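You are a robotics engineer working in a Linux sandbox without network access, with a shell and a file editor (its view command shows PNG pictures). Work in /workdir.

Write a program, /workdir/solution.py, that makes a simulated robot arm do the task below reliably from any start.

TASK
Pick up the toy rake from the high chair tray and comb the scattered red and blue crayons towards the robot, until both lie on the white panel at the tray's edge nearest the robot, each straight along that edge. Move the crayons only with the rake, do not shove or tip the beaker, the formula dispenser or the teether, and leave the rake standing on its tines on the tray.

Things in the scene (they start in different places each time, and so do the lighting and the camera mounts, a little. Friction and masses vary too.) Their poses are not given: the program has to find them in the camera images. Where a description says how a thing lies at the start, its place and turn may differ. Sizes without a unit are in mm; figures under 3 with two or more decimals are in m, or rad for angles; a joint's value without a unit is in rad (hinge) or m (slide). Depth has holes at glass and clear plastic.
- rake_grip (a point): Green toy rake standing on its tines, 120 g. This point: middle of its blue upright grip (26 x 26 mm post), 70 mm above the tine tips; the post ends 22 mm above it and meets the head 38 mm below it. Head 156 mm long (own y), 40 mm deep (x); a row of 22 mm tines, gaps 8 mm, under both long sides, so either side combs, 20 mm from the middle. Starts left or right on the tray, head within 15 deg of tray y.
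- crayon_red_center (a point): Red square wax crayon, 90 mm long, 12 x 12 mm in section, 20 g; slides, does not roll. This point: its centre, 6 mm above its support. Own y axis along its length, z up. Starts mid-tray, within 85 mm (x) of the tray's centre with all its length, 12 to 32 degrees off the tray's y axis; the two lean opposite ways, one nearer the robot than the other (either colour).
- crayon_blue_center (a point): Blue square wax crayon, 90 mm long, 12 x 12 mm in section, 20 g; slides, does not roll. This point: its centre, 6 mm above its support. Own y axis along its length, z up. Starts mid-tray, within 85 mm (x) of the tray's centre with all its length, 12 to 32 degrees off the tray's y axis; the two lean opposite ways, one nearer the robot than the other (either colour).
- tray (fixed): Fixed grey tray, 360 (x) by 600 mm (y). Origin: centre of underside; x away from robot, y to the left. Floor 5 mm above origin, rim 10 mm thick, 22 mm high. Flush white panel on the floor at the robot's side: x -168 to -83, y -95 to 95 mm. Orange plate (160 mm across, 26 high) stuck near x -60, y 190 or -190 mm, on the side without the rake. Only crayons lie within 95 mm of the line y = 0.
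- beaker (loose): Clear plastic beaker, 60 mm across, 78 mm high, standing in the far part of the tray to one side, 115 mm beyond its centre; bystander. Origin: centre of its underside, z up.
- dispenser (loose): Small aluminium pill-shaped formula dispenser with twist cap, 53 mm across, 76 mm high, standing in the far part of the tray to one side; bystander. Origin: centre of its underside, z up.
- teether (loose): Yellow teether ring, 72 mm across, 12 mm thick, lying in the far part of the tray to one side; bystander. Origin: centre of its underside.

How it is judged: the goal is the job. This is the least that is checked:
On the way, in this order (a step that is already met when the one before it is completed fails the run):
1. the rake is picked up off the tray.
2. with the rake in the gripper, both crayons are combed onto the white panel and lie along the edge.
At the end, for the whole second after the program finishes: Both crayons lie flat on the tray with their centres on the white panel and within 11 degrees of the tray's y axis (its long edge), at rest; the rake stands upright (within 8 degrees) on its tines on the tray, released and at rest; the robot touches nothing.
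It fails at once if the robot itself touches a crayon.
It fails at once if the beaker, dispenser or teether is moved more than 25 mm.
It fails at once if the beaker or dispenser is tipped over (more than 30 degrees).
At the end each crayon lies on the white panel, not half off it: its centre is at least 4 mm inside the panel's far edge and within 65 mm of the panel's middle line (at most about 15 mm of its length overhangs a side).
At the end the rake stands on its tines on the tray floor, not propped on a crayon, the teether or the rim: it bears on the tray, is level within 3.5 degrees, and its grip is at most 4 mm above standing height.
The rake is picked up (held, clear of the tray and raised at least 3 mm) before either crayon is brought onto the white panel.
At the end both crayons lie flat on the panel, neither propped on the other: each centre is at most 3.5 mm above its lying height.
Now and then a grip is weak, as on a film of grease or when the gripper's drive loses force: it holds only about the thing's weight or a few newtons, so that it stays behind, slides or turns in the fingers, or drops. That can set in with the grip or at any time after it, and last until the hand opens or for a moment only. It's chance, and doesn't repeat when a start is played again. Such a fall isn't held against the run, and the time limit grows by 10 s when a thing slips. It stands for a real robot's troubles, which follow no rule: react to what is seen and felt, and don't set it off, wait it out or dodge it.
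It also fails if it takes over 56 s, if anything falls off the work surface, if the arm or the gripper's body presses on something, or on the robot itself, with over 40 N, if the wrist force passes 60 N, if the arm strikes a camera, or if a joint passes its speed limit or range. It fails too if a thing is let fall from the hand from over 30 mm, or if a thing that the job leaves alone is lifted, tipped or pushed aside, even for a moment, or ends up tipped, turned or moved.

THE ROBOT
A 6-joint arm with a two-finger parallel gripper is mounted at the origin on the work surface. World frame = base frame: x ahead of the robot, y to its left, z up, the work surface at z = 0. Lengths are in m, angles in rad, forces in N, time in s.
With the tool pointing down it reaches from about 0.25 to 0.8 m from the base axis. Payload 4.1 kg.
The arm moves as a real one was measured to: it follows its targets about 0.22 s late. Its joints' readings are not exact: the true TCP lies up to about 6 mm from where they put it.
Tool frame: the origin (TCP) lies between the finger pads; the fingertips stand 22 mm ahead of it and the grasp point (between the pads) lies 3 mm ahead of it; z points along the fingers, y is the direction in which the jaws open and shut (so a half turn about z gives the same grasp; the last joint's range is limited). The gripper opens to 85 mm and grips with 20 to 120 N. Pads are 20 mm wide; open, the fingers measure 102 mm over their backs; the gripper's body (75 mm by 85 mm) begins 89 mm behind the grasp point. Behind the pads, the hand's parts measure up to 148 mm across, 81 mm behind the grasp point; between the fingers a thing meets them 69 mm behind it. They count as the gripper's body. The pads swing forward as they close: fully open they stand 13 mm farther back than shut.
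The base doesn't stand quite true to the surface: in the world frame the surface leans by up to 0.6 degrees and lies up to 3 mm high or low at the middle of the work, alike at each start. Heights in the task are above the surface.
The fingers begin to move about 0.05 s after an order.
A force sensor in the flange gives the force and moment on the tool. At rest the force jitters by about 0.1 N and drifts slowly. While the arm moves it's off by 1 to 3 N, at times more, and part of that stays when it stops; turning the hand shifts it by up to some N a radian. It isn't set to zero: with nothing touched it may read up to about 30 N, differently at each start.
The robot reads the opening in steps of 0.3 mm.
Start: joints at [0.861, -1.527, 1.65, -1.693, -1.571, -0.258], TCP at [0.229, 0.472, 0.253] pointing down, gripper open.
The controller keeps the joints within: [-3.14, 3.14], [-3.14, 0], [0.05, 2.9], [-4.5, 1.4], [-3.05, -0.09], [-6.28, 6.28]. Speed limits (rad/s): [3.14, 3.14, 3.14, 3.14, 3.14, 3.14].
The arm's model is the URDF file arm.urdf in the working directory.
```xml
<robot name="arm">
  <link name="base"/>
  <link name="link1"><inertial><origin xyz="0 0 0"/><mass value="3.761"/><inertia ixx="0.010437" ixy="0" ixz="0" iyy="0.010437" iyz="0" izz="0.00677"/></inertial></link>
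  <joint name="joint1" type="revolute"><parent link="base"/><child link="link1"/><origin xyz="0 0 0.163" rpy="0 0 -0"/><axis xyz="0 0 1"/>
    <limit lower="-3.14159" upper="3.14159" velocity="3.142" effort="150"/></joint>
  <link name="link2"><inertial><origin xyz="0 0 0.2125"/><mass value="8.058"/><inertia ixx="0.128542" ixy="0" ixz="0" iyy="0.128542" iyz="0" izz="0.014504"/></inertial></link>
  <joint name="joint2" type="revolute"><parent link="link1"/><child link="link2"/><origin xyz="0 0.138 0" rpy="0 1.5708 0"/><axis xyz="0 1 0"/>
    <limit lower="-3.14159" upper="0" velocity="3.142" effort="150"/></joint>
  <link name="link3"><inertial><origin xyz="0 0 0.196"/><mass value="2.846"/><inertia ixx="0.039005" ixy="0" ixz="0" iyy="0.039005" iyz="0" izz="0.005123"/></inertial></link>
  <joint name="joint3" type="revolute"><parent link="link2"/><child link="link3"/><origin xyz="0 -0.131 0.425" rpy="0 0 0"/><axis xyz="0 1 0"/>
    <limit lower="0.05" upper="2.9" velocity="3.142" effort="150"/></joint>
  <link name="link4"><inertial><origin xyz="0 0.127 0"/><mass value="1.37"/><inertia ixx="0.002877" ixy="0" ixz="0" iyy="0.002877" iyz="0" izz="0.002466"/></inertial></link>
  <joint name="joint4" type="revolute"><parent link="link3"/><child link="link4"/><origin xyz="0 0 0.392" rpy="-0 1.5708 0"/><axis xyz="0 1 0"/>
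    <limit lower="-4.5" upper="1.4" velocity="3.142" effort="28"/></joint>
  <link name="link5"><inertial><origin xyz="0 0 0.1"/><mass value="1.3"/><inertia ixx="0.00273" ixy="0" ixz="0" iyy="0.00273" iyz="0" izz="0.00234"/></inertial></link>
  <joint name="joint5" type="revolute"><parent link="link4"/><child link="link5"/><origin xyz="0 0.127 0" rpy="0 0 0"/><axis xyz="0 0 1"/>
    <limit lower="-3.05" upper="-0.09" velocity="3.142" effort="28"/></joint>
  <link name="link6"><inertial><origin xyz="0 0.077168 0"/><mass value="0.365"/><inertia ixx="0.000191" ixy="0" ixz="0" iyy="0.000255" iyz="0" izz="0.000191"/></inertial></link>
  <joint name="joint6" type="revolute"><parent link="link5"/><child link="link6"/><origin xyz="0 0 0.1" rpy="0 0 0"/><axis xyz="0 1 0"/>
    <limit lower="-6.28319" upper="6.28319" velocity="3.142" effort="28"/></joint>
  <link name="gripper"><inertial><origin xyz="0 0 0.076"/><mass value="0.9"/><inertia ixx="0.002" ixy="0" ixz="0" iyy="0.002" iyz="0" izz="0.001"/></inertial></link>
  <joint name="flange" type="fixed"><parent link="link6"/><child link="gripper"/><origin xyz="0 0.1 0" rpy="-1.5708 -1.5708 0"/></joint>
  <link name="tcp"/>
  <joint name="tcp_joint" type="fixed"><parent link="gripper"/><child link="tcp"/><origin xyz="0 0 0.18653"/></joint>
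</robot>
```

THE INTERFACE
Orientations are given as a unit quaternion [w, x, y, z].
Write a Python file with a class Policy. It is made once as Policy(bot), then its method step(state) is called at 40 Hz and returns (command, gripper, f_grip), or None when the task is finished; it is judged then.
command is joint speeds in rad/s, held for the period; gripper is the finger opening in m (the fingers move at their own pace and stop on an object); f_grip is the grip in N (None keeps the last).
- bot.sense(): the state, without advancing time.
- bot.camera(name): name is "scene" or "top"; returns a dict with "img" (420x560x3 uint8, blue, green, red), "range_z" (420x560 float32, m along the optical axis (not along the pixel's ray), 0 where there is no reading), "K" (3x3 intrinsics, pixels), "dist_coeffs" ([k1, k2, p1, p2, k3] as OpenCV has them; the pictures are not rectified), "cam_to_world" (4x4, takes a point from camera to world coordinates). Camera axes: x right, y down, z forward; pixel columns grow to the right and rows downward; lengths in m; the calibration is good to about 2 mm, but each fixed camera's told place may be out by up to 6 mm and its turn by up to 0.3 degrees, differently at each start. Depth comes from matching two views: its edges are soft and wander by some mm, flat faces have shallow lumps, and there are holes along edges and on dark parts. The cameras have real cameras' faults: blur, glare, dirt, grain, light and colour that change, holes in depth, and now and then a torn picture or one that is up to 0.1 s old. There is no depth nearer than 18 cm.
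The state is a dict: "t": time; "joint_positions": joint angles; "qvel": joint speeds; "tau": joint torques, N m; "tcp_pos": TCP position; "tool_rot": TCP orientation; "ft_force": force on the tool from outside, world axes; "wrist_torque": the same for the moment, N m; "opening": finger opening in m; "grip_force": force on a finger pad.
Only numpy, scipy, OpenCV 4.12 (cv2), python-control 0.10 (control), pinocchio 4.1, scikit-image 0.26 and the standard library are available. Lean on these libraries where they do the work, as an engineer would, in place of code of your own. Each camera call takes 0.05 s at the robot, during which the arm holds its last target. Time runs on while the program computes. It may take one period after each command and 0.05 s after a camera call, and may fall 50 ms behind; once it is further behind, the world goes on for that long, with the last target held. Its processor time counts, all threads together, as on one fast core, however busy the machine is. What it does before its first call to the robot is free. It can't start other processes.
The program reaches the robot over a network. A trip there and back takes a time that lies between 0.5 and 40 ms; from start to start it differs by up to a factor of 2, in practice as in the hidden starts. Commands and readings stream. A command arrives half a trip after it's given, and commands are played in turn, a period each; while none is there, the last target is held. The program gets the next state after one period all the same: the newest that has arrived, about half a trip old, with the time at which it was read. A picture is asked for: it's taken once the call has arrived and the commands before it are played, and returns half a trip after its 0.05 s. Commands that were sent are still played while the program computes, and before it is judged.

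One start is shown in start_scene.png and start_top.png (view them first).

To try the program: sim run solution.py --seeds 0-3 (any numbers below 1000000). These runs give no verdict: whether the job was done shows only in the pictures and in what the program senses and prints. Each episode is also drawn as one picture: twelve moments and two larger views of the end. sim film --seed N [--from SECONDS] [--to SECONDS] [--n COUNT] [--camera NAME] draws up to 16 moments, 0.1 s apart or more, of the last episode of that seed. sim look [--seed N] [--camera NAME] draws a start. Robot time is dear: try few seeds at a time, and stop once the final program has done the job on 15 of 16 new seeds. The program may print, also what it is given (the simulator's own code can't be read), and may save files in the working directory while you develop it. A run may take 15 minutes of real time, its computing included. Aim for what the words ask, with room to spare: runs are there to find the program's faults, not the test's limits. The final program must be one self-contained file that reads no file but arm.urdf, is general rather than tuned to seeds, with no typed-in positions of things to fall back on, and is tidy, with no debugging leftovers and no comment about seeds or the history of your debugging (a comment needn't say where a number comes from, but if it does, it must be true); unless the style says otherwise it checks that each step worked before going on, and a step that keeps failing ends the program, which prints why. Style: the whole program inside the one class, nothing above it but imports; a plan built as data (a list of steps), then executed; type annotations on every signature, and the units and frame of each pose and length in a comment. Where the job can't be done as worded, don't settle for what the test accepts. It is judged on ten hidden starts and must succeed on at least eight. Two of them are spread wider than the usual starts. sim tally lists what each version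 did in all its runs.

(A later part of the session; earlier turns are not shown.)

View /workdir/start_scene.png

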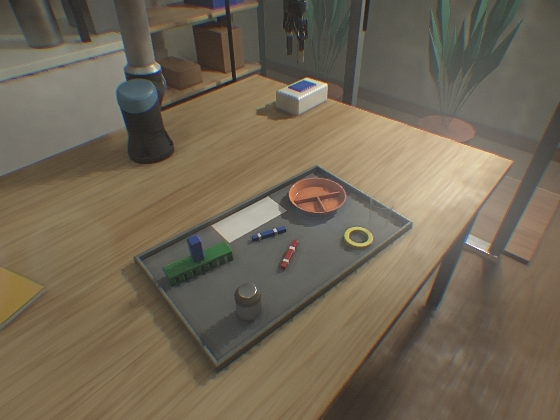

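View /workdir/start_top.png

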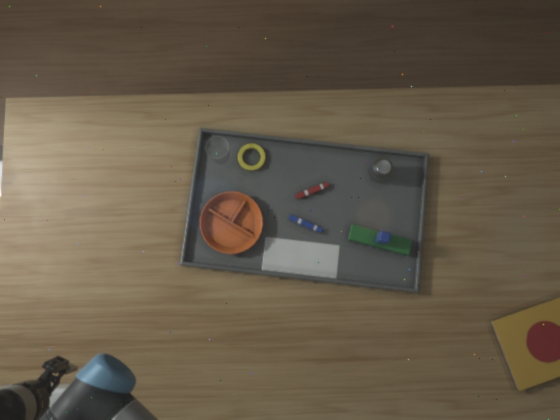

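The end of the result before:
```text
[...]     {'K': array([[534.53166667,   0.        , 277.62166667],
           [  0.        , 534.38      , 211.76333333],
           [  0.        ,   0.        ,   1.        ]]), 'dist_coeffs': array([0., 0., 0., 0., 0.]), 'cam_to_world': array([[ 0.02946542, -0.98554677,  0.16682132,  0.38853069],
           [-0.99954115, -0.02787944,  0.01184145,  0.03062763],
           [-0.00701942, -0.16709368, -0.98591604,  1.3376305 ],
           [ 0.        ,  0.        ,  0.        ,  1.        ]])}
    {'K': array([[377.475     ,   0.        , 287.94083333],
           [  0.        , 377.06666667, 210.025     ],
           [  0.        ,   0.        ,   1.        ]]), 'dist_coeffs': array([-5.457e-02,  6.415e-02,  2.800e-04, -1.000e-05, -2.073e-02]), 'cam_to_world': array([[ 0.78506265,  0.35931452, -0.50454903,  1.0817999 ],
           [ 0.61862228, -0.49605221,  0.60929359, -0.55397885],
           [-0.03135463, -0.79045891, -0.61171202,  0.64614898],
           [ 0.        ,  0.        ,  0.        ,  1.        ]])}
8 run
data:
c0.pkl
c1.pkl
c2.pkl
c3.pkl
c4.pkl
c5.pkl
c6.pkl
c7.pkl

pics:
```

```bash
cd /workdir; cat > v.py <<'E'
import pickle,numpy as np,cv2
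def ortho(c,z,x0=.33,x1=.87,y0=-.38,y1=.38,r=.0015):
    X,Y=np.meshgrid(np.arange(x1,x0,-r),np.arange(y1,y0,-r),indexing='ij')
    P=np.stack([X,Y,X*0+z],-1).reshape(-1,3);T=np.linalg.inv(c['cam_to_world'])
    uv=cv2.projectPoints(P@T[:3,:3].T+T[:3,3],np.zeros(3),np.zeros(3),c['K'],c['dist_coeffs'])[0].reshape(*X.shape,2).astype('f4')
    return uv
def cloud(c):
    u,v=np.meshgrid(np.arange(560.),np.arange(420.))
    n=cv2.undistortPoints(np.stack([u,v],-1).reshape(-1,1,2),c['K'],c['dist_coeffs']).reshape(420,560,2)
    P=np.dstack([n,u*0+1])*c['range_z'][...,None];T=c['cam_to_world']
    return P@T[:3,:3].T+T[:3,3]
if __name__=='__main__':
  for part in (0,1):
    rows=[]
    for k in range(4*part,4*part+4):
        d=pickle.load(open(f'data/c{k}.pkl','rb'));row=[]
        for n in('top','scene'):
            c=d[n][0];uv=ortho(c,.005)
            row.append(cv2.remap(c['img'],uv,None,cv2.INTER_CUBIC))
            z=cloud(c)[...,2];im=cv2.applyColorMap(np.clip((z+.015)/.075*255,0,255).astype('u1'),cv2.COLORMAP_TURBO);im[c['range_z']==0]=0
            row.append(cv2.remap(im,uv,None,cv2.INTER_NEAREST))
        rows.append(np.hstack(row))
    cv2.imwrite(f'o{part}.png',np.vstack(rows))
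E
python3 v.py
```

View /workdir/o0.png

View /workdir/o1.png

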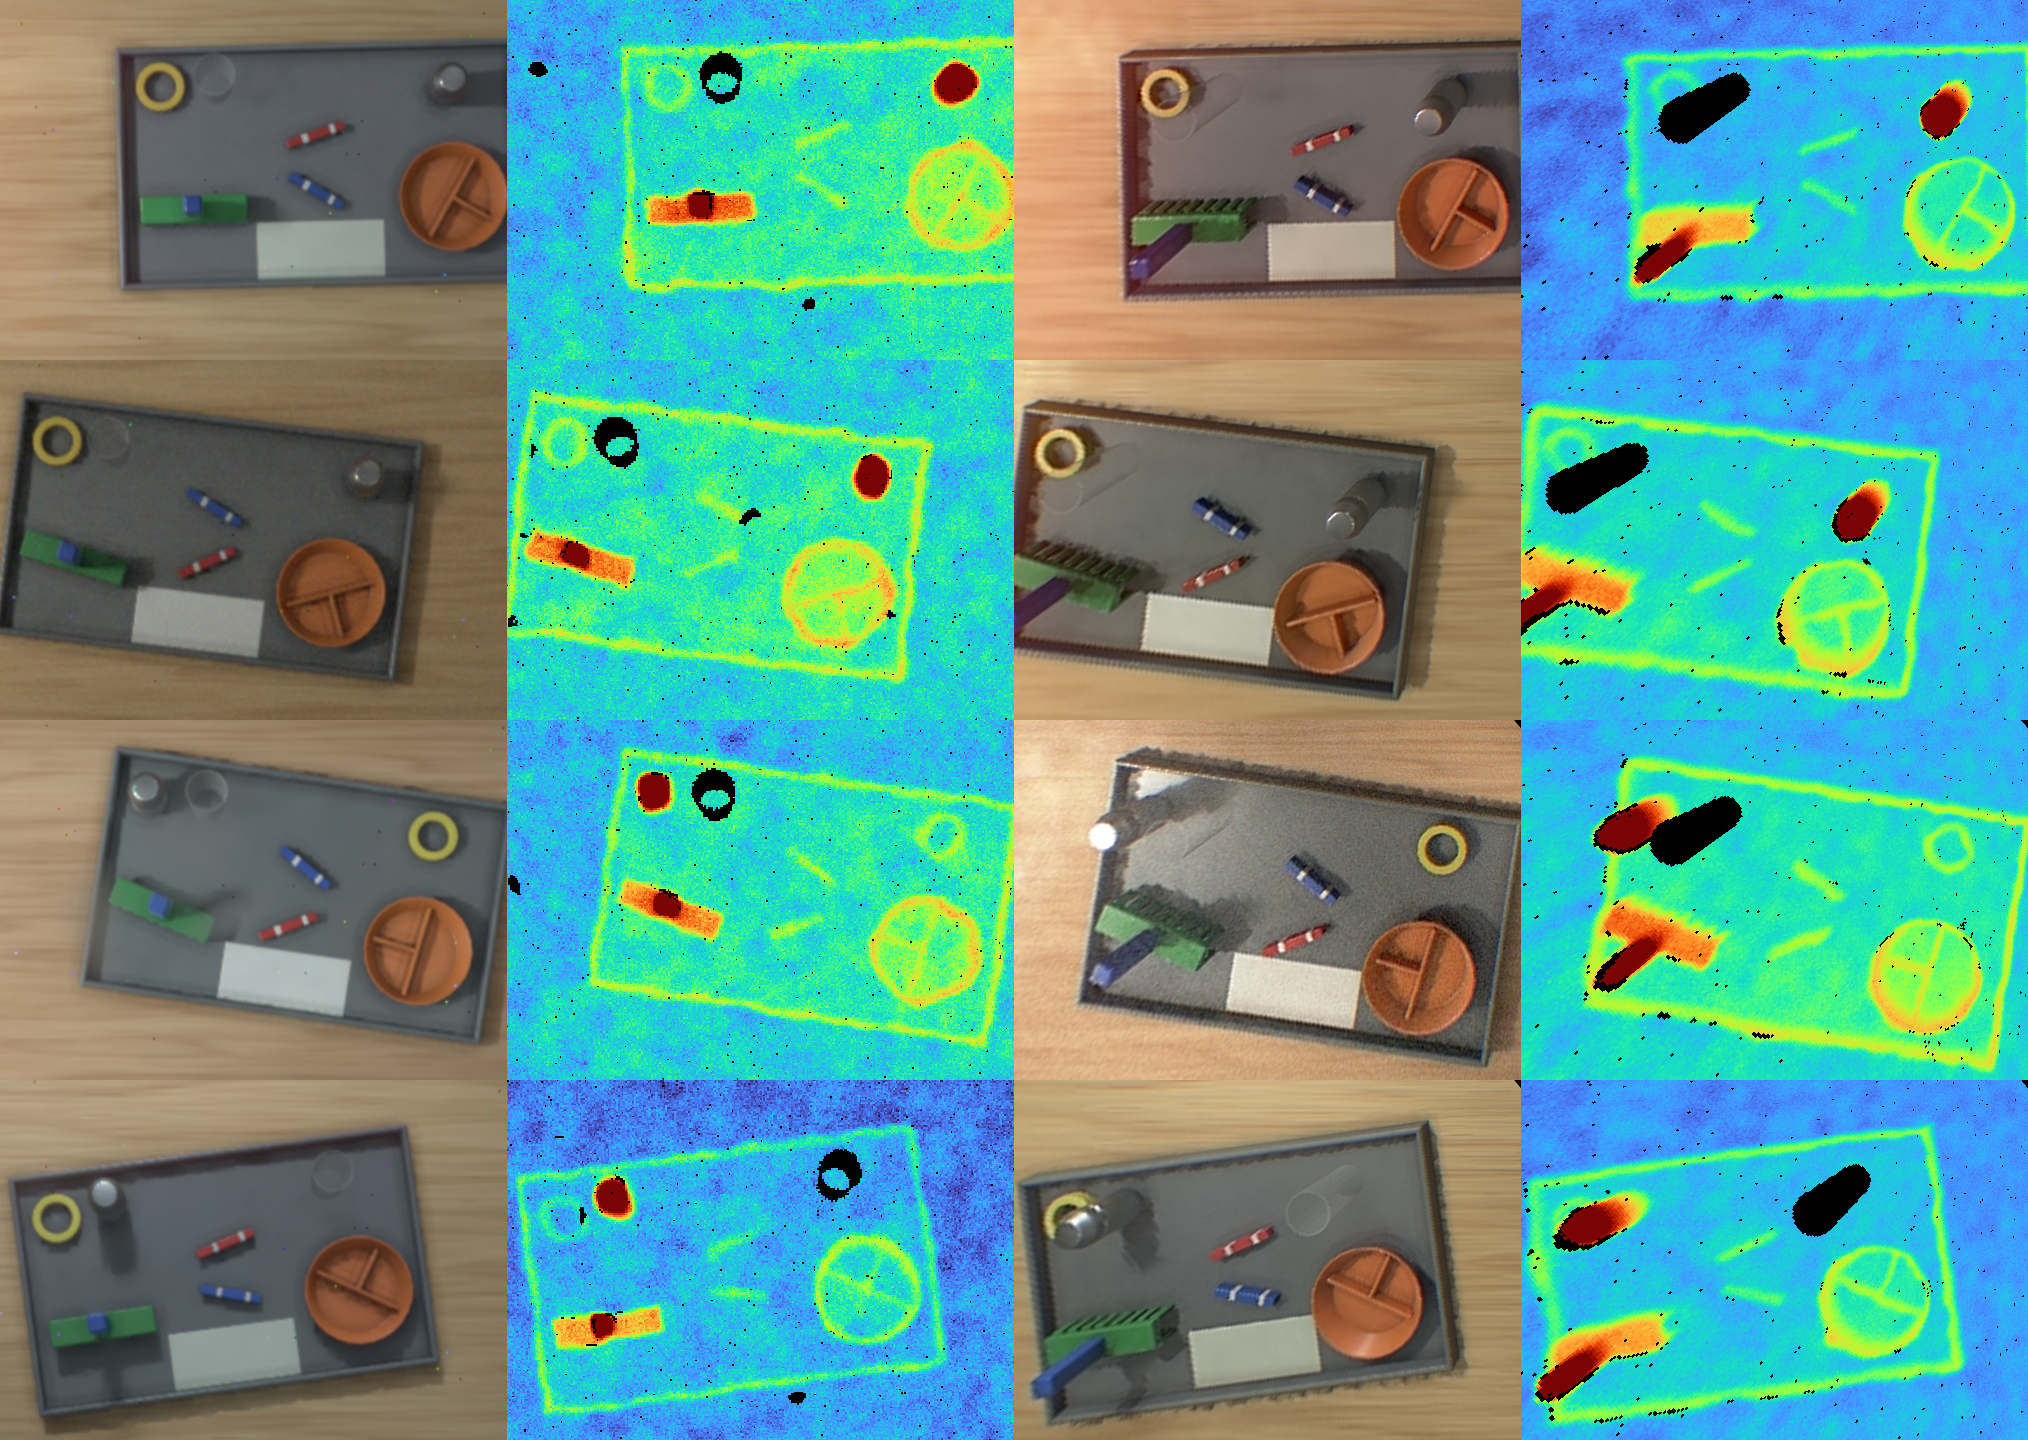

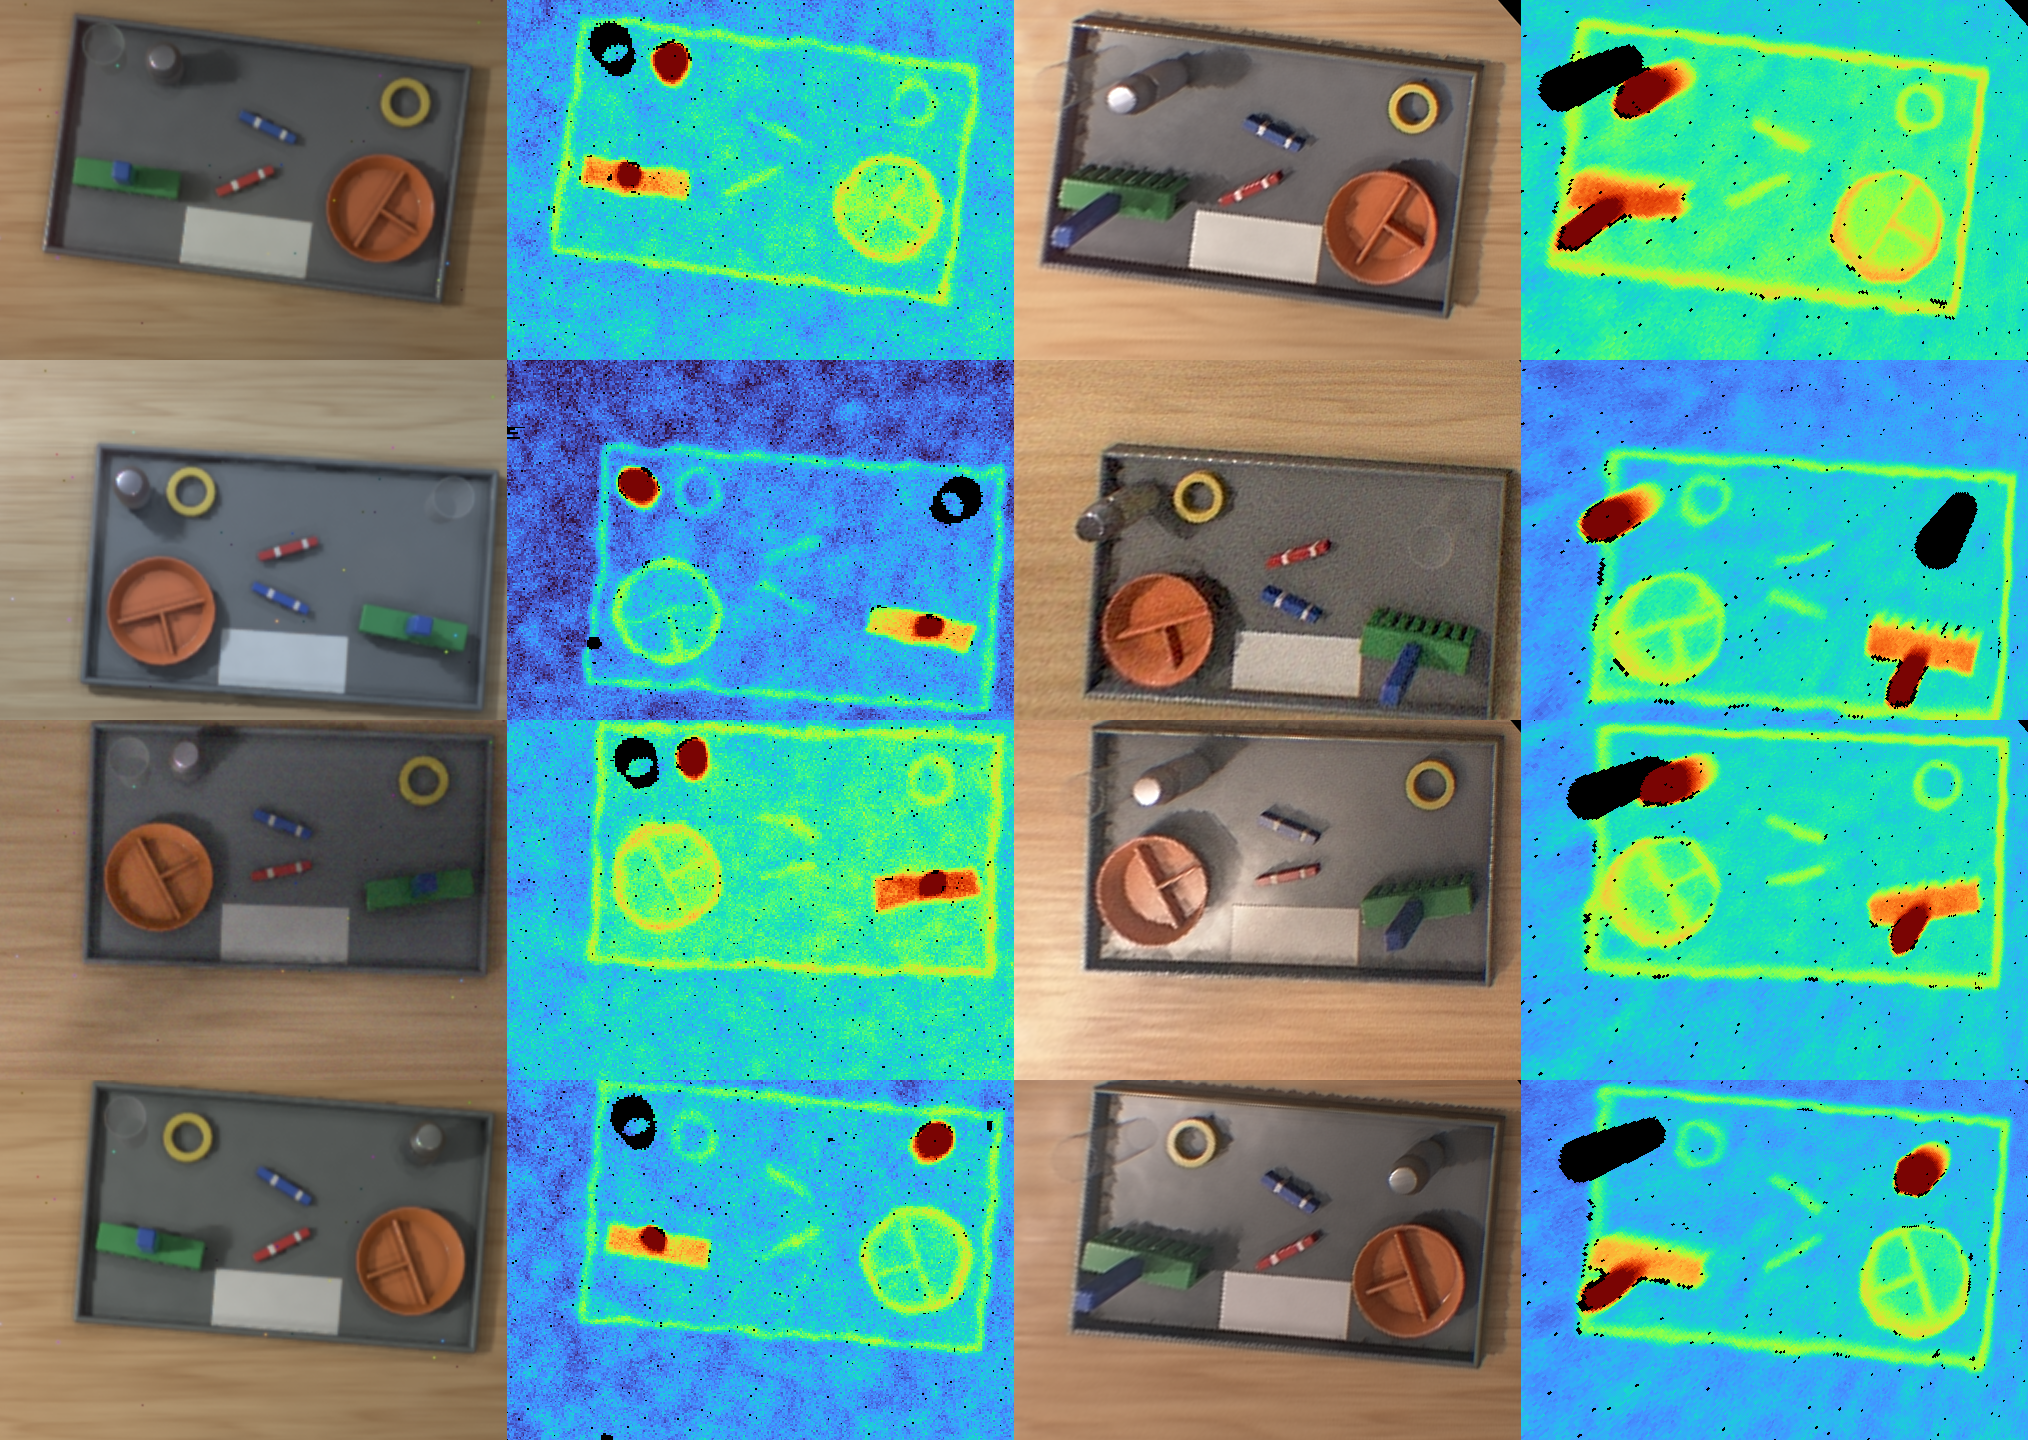

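```bash
cd /workdir; cat > solution.py <<'E'
from typing import Any, Callable, Generator, NamedTuple, Optional

import cv2
import numpy as np
import pinocchio as pin
from scipy import ndimage, optimize
from scipy.spatial.transform import Rotation


class Policy:
    """Combs two crayons onto the tray's white panel with a toy rake.

    Lengths are in m, angles in rad, forces in N, times in s. Poses are pin.SE3. Frames:
      world  the robot's base frame, as its joint readings give it
      tray   origin in the middle of the floor's top face, x away from the robot, y left, z up
      rake   origin in the middle between the tine tips, y along the head, z up the post
      tool   origin at the TCP, z along the fingers, y the way the jaws move
    """

    # Joint speeds (rad/s), finger opening (m), grip (N).
    Command = tuple[np.ndarray, float, float]
    # Yields one command per period.
    Motion = Generator[Command, None, None]

    class Failure(Exception):
        """A step did not work; the message says why."""

    class Step(NamedTuple):
        name: str
        run: Callable[[], Any]  # does the step and checks it; a Motion if it moves the robot
        retry_from: str         # name of the step to go on from when this one fails

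    class View(NamedTuple):
        """The pixels of one camera that can show the tray, colours relative to the grey floor."""
        points: np.ndarray  # HxWx3, m, tray frame; NaN without depth
        green: np.ndarray   # HxW, how much of each colour a pixel shows
        blue: np.ndarray
        red: np.ndarray

    class Crayon(NamedTuple):
        centre: np.ndarray  # x, y in m, tray frame
        angle: float        # rad, about z from the tray's y axis

    # The things, in m.
    FLOOR_Z = 0.005                                # tray floor above the work surface
    RIM_MID = np.array([0.175, 0.295])             # x, y of the rim's middle line, tray frame
    RIM_INNER_X = 0.170                            # tray frame
    PANEL_FAR_X = -0.083                           # tray frame
    LANE_HALF_WIDTH = 0.095                        # only crayons lie within this |y|, tray frame
    CRAYON_LENGTH, CRAYON_SIDE = 0.090, 0.012
    HEAD_HALF = np.array([0.020, 0.078, 0.016])    # half sizes of head with tines, rake frame
    HEAD_CENTRE = np.array([0.0, 0.0, 0.016])      # rake frame
    POST_HALF = np.array([0.013, 0.013, 0.030])    # half sizes, rake frame
    POST_CENTRE = np.array([0.0, 0.0, 0.062])      # rake frame

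    def __init__(self, bot: Any) -> None:
        self.bot = bot
        cv2.setNumThreads(1)
        self.rays: dict[str, np.ndarray] = {}             # per pixel, camera frame, z = 1
        self.window: dict[str, tuple[slice, slice]] = {}  # the pixels that can show the tray
        self.tray_from_camera: dict[str, pin.SE3] = {}

    # ---------------------------------------------------------------- perception

    @staticmethod
    def level_pose(x: float, y: float, z: float, yaw: float = 0.0) -> pin.SE3:
        """Pose at x, y, z (m), turned by yaw (rad) about z, in the caller's frame."""
        return pin.SE3(pin.rpy.rpyToMatrix(0.0, 0.0, yaw), np.array([x, y, z]))

    @staticmethod
    def transform(pose: pin.SE3, points: np.ndarray) -> np.ndarray:
        """Takes points (... x 3, m) from the pose's own frame to the frame it is given in."""
        return points @ pose.rotation.T + pose.translation

    @staticmethod
    def merge(shots: list[dict]) -> tuple[np.ndarray, np.ndarray]:
        """Colour and depth (m, NaN in holes): the median of one or three shots, against tears and grain."""
        merged = []
        for key in ("img", "range_z"):
            a, b, c = shots[0][key], shots[len(shots) // 2][key], shots[-1][key]
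            merged.append(np.maximum(np.minimum(a, b), np.minimum(np.maximum(a, b), c)))
        return merged[0], np.where(merged[1] > 0, merged[1], np.nan)

    @staticmethod
    def fit_plane(points: np.ndarray) -> np.ndarray:
        """a, b, c of the plane z = a x + b y + c (m) on which most of the points lie."""
        design = np.c_[points[:, :2], np.ones(len(points))]
        plane = np.array([0.0, 0.0, np.median(points[:, 2])])
        for band in (0.012, 0.008, 0.006, 0.005):
            near = np.abs(design @ plane - points[:, 2]) < band
            plane = np.linalg.lstsq(design[near], points[near, 2], rcond=None)[0]
        return plane

    def fit_rim(self, points: np.ndarray) -> np.ndarray:
        """The tray's x, y (m) and yaw (rad) from points (N x 3, m), all in the world frame."""
        cell, corner, shape = 0.005, np.array([0.2, -0.6]), (160, 240)  # height map of the reachable table
        index = np.rint((points[:, :2] - corner) / cell).astype(int)
        keep = np.all((index >= 0) & (index < shape), axis=1) & (np.abs(points[:, 2]) < 0.04)
        points, index = points[keep], np.ravel_multi_index(index[keep].T, shape)
        height = points[:, 2] - np.c_[points[:, :2], np.ones(len(points))] @ self.fit_plane(points[::7])
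        total, count = (ndimage.gaussian_filter(np.bincount(index, w, np.prod(shape)).reshape(shape), 0.8)
                        for w in (height, np.ones_like(height)))
        heights = total / (count + 0.01)
        ridges = (heights - ndimage.grey_opening(heights, size=9)).clip(0, 0.02).astype(np.float32)

        along = np.linspace(-1, 1, 100)
        outline = np.vstack([np.c_[along, np.full(100, side)] for side in (-1, 1)])
        outline = np.vstack([outline, outline[:, ::-1]]) * self.RIM_MID / cell

        def turned(yaw: float) -> np.ndarray:
            return outline @ self.level_pose(0, 0, 0, yaw).rotation[:2, :2].T

        def cost(guess: np.ndarray) -> float:
            cells = turned(np.radians(guess[2])) + guess[:2]
            return -float(ndimage.map_coordinates(ridges, cells.T, order=1).mean())

        guesses = []
        for degrees in range(-30, 31, 2):
            kernel = np.zeros((141, 141), np.float32)
            kernel[tuple(np.rint(turned(np.radians(degrees)) + 70).astype(int).T)] = 1
            response = cv2.filter2D(ridges, -1, kernel, borderType=cv2.BORDER_CONSTANT)
            guesses.append(np.array([*np.unravel_index(response.argmax(), shape), degrees], float))
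        guess = min(guesses, key=cost)
        fit = optimize.minimize(cost, guess, method="Nelder-Mead", options={
            "initial_simplex": guess + np.vstack([np.zeros(3), np.eye(3)]), "xatol": 0.02})
        if -fit.fun < 0.006:
            raise self.Failure("the tray's rim is not seen")
        return np.array([*(corner + cell * fit.x[:2]), np.radians(fit.x[2])])

    def register_camera(self, name: str) -> np.ndarray:
        """Ties one camera to the tray's rim and floor. Returns the tray's x, y (m), yaw (rad), world frame."""
        shots = [self.bot.camera(name) for _ in range(3)]
        depth = self.merge(shots)[1]
        intrinsics, distortion = shots[0]["K"], shots[0]["dist_coeffs"]
        pixels = np.dstack(np.indices(depth.shape, np.float32)[::-1])
        normalised = cv2.undistortPoints(pixels.reshape(-1, 1, 2), intrinsics, distortion)
        self.rays[name] = np.dstack([normalised.reshape(pixels.shape), np.ones_like(depth)])
        world_from_camera = pin.SE3(np.array(shots[0]["cam_to_world"], float))
        points = self.transform(world_from_camera, (self.rays[name] * depth[..., None])[np.isfinite(depth)])
        x, y, yaw = self.fit_rim(points)

        level_tray = self.level_pose(x, y, 0.0, yaw)
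        points = self.transform(level_tray.inverse(), points[::3])
        a, b, c = self.fit_plane(points[np.all(np.abs(points[:, :2]) < self.RIM_MID - 0.02, axis=1)])
        floor = pin.SE3(pin.rpy.rpyToMatrix(b, -a, 0.0), np.array([0.0, 0.0, c]))
        self.tray_from_camera[name] = (level_tray * floor).inverse() * world_from_camera

        box = np.array([[i, j, k] for i in (-0.19, 0.19) for j in (-0.31, 0.31) for k in (0.0, 0.13)])
        box = self.transform(self.tray_from_camera[name].inverse(), box)
        box = cv2.projectPoints(box, np.zeros(3), np.zeros(3), intrinsics, distortion)[0][:, 0]
        low, high = box.min(axis=0).clip(0).astype(int), box.max(axis=0).astype(int)
        self.window[name] = (slice(low[1], high[1]), slice(low[0], high[0]))
        return np.array([x, y, yaw])

    def look(self, name: str, count: int = 3) -> View:
        """What one camera sees of the tray now, from one or three shots."""
        window = self.window[name]
        image, depth = (layer[window] for layer in self.merge([self.bot.camera(name) for _ in range(count)]))
        points = self.transform(self.tray_from_camera[name], self.rays[name][window] * depth[..., None])
        over_tray = (np.abs(points[..., 0]) < self.RIM_MID[0]) & (np.abs(points[..., 1]) < self.RIM_MID[1])
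        floor = over_tray & (np.abs(points[..., 2]) < 0.004)
        if floor.sum() < 500:
            raise self.Failure(f"the {name} camera does not see the tray")
        grey = np.median(image[floor][::5], axis=0).clip(1).astype(np.float32)
        b, g, r = cv2.split(cv2.GaussianBlur(image / grey, (0, 0), 0.6))
        scale = (b + g + r) / 6 + 0.5
        return self.View(points, green=(g - np.maximum(r, b)) / scale, blue=(b - np.maximum(r, g)) / scale,
                         red=(r - g - 2 * np.abs(g - b)) / scale)

    @staticmethod
    def largest_patch(mask: np.ndarray, gap: int) -> np.ndarray:
        """The mask's largest patch, where parts up to gap pixels apart count as one."""
        labels = cv2.connectedComponents(cv2.dilate(mask.astype(np.uint8), np.ones((gap, gap), np.uint8)))[1]
        return mask & (labels == np.bincount(labels[mask], minlength=1).argmax())

    def rake_points(self, view: View) -> tuple[np.ndarray, np.ndarray]:
        """Points of the green head and of the blue post (each N x 3, m, tray frame)."""
        x, y, z = np.moveaxis(view.points, -1, 0)
        inside = (np.abs(x) < 0.19) & (np.abs(y) < 0.31) & (z > 0.008) & (z < 0.13)
        patches = []
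        for colour, region in ((view.green, inside), (view.blue, inside & (z > 0.035))):
            strong = np.sort(colour[region])[-40:].min(initial=np.inf)
            patches.append(view.points[self.largest_patch(region & (colour > max(0.06, 0.4 * strong)), 21)])
        return patches[0], patches[1]

    @staticmethod
    def box_distance(points: np.ndarray, half: np.ndarray) -> np.ndarray:
        """Signed distance (m) of points (N x 3, m, box frame) from a box with these half sizes."""
        excess = np.abs(points) - half
        return np.linalg.norm(excess.clip(0), axis=1) + excess.max(axis=1).clip(None, 0)

    def find_rake(self, views: list[View], guess: Optional[pin.SE3] = None) -> pin.SE3:
        """The rake's pose, fitted to the views; result and guess are in the tray frame."""
        head, post = (np.vstack(parts) for parts in zip(*map(self.rake_points, views)))
        if len(head) < 100:
            raise self.Failure("the rake is not seen")
        if guess is None:
            axis = np.linalg.eigh(np.cov(head[:, :2].T))[1][:, 1]
            guess = self.level_pose(*head[:, :2].mean(axis=0), 0.0, np.arctan(-axis[0] / axis[1]))
        post = post[np.linalg.norm(post - guess.act(self.POST_CENTRE), axis=1) < 0.07]

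        def moved(change: np.ndarray) -> pin.SE3:
            return guess * pin.SE3(pin.exp3(change[3:]), change[:3])

        def misfit(change: np.ndarray) -> np.ndarray:
            inverse = moved(change).inverse()
            return np.r_[self.box_distance(self.transform(inverse, head) - self.HEAD_CENTRE, self.HEAD_HALF),
                         self.box_distance(self.transform(inverse, post) - self.POST_CENTRE, self.POST_HALF)]

        fit = optimize.least_squares(misfit, np.zeros(6), loss="soft_l1", f_scale=0.002,
                                     x_scale=[0.01] * 3 + [0.2] * 3, ftol=1e-4, max_nfev=30)
        if np.median(np.abs(fit.fun)) > 0.004:
            raise self.Failure("what is seen does not fit the rake's shape")
        return moved(fit.x)

    def find_crayon(self, name: str, view: View, colour: np.ndarray) -> Optional[Crayon]:
        """The crayon that this colour layer of a view shows, or None unless all its length is seen."""
        camera = self.tray_from_camera[name]
        rays = self.rays[name][self.window[name]] @ camera.rotation.T
        spots = camera.translation[:2] + rays[..., :2] * (0.009 - camera.translation[2]) / rays[..., 2:]
        raised = ndimage.binary_dilation(view.points[..., 2] > 0.024, iterations=2)
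        region = (np.abs(spots[..., 0]) < self.RIM_MID[0]) & (np.abs(spots[..., 1]) < 0.14) & ~raised
        strong = np.sort(colour[region])[-25:].min(initial=np.inf)
        spots = spots[self.largest_patch(region & (colour > max(0.06, 0.4 * strong)), 7)]
        if len(spots) < 30:
            return None
        axes = np.linalg.eigh(np.cov(spots.T))[1]
        low, high = np.percentile(spots @ axes, [1, 99], axis=0)
        width, length = high - low
        self.dbg=(round(width*1e3),round(length*1e3),round(float(strong),2))
        if abs(length - self.CRAYON_LENGTH) > 0.018 or width > 2.2 * self.CRAYON_SIDE:
            return None
        return self.Crayon(axes @ (low + high) / 2, float(np.arctan(-axes[0, 1] / axes[1, 1])))
E
cat > t.py <<'E'
import pickle,sys,time,numpy as np,cv2,pinocchio as pin
from solution import Policy
np.set_printoptions(precision=1,suppress=True,linewidth=200)
class B:
    def __init__(s,d): s.d=d;s.i=0
    def camera(s,n): s.i+=1;return s.d[n][s.i%3]
f=lambda T:np.r_[T.translation*1e3,np.degrees(pin.rpy.matrixToRpy(T.rotation))]
rows=[]
for k in range(8):
    d=pickle.load(open(f'data/c{k}.pkl','rb'));p=Policy(B(d));vs=[];row=[]
    for n in('top','scene'):
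        t=time.time();r=p.register_camera(n);t1=time.time();v=p.look(n);t2=time.time();vs.append(v)
        R=p.find_rake([v]);t3=time.time()
        print(k,n[:3],r*[1e3,1e3,57.3],'rake',f(R),[len(a) for a in p.rake_points(v)],end=' ')
        for c in(v.red,v.blue):
            c=p.find_crayon(n,v,c);print(None if c is None else np.r_[c.centre*1e3,c.angle*57.3],p.dbg,end=' ')
        print(np.array([t1-t,t2-t1,t3-t2,time.time()-t3])*1e3)
        row.append(cv2.resize((np.dstack([v.blue,v.green,v.red]).clip(0,.5)*510).astype('u1'),(450,330)))
    print('   both',f(p.find_rake(vs)));rows.append(np.hstack(row))
cv2.imwrite('o.png',np.hstack([np.vstack(rows[:4]),np.vstack(rows[4:])]))
E
OMP_NUM_THREADS=1 python3 t.py
```

View /workdir/o.png

```text
0 top [622.9 -98.1   1.4] rake [-63.6 187.8   0.8  -0.2   1.9   2.1] [881, 96] [42.7  6.3 17.9] (15, 87, 0.85) [-40.    7.6 -31. ] (15, 90, 0.51) [320.3   5.9  55.   14.9]
0 sce [616.9 -91.2   1.6] rake [-60.8 185.9  -1.8  -1.7  -2.6   0.9] [446, 53] [48.1  2.4 18.5] (16, 93, 0.74) [-36.1   5.1 -32.1] (20, 88, 0.42) [217.9   8.7  23.4  16.3]
   both [-63.9 187.2  -0.   -0.7   2.4   2.3]
1 top [603.2  68.6  -6.9] rake [-56.  191.7   0.3   0.8   2.2 -10.6] [817, 111] [-38.5  -3.5  30.5] (15, 88, 0.9) [ 43.7  -4.2 -24.6] (16, 89, 0.66) [236.7   5.6  20.4  10.2]
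1 sce [591.1  73.4  -7.1] rake [-52.6 188.8  -1.5  -0.5  -2.  -10.6] [258, 49] [-32.8  -4.5  32. ] (17, 93, 0.51) [ 50.2  -6.3 -25.5] (26, 88, 0.48) [205.3   5.8  15.9  11.2]
   both [-55.7 191.1  -0.2   0.3   1.7  -9.9]
2 top [605.8 -64.7  -8.5] rake [-51.9 195.3  -1.8   0.7   2.3 -13.7] [817, 106] [-48.1   7.1  28.8] (15, 89, 0.94) [ 41.6  -5.1 -31. ] (17, 88, 0.62) [236.3   6.6  22.3  11.6]
2 sce [592.9 -62.6  -8.4] rake [-51.1 195.3  -0.7   0.8  -0.3 -14.7] [468, 180] [-42.3   4.2  29.6] (18, 93, 0.78) [ 46.9  -6.3 -30. ] (25, 88, 0.43) [219.1   9.2  19.1  17. ]
   both [-51.4 195.1  -1.2   0.9   0.3 -14.2]
3 top [584.3  45.3   7.7] rake [-61.7 189.8  -0.1   0.3   3.    1.6] [875, 108] [38.9 -7.8 15.1] (15, 89, 0.92) [-36.3  -4.8 -17.3] (16, 88, 0.57) [267.2   5.9  22.4  10.7]
3 sce [584.9  38.4   7.9] rake [-57.2 187.7   0.5   1.1  -2.7   3.6] [427, 150] [ 44.3 -12.3  15.8] (17, 94, 0.83) [-29.7 -10.9 -15.1] (26, 93, 0.55) [212.1   5.9  20.9  11.6]
   both [-59.7 187.6   0.1   0.6   0.8   2.4]
4 top [631.5  -5.8  -7.5] rake [-56.3 187.9  -0.8   1.1   2.    0.5] [856, 106] [-36.3  14.1  30.7] (15, 88, 0.85) [ 47.1  -8.5 -18.2] (16, 89, 0.58) [227.1   5.4  27.7  10.9]
4 sce [629.2  -3.1  -6.8] rake [-52.6 185.6  -0.7  -0.5  -0.4  -0.2] [481, 179] [-29.7  10.1  31.3] (17, 93, 0.75) None (27, 89, 0.42) [199.7   6.7  16.4  13.9]
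   both [-54.9 186.8  -0.6   0.5   1.5   0.9]
5 top [544.8 -53.4  -4. ] rake [ -66.1 -190.     0.5   -1.4    4.    -7.5] [864, 140] [41.8  5.1 20.3] (15, 87, 0.92) [-32.7  11.4 -21.1] (15, 89, 0.62) [202.1   5.7  23.6   9.9]
5 sce [540.  -52.1  -3.4] rake [ -64.2 -186.6    0.8   -0.2    2.8   -7.7] [985, 258] [47.5  1.3 20.6] (19, 91, 0.92) None (27, 89, 0.61) [196.2   6.2  18.2  12. ]
   both [ -64.9 -188.7    0.7   -0.8    3.2   -7.7]
6 top [675.1 -50.9  -2. ] rake [ -53.5 -196.4   -0.3   -1.4   -1.3    9.6] [842, 105] [-33.9   9.4  13.9] (15, 89, 1.0) [ 35.4   9.6 -19.4] (17, 89, 0.61) [205.8   5.1  34.7   8.9]
6 sce [674.6 -45.   -2. ] rake [ -52.8 -194.7   -0.7    0.    -0.6   10.3] [978, 288] [-28.    3.2  12.3] (17, 88, 0.4) None (29, 94, 0.17) [212.4   8.9  21.6  14.6]
   both [ -53.2 -195.4   -0.6   -0.5    0.1   10. ]
7 top [664.4 -44.2  -4.8] rake [-61.6 194.8  -1.1   1.4   2.1  -5.4] [897, 118] [-42.6  -0.8  31.9] (16, 90, 1.06) [ 45.    3.1 -27. ] (17, 90, 0.7) [249.8   5.7  25.5  12.8]
7 sce [656.8 -37.5  -4.9] rake [-57.8 194.7  -1.2   0.8  -1.6  -7.8] [458, 186] [-37.7  -1.5  31.9] (16, 96, 0.77) [ 49.5   2.5 -27.7] (24, 89, 0.44) [249.3  10.1  19.5  17.9]
   both [-60.6 195.1  -1.    1.1   1.1  -6.2]
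```

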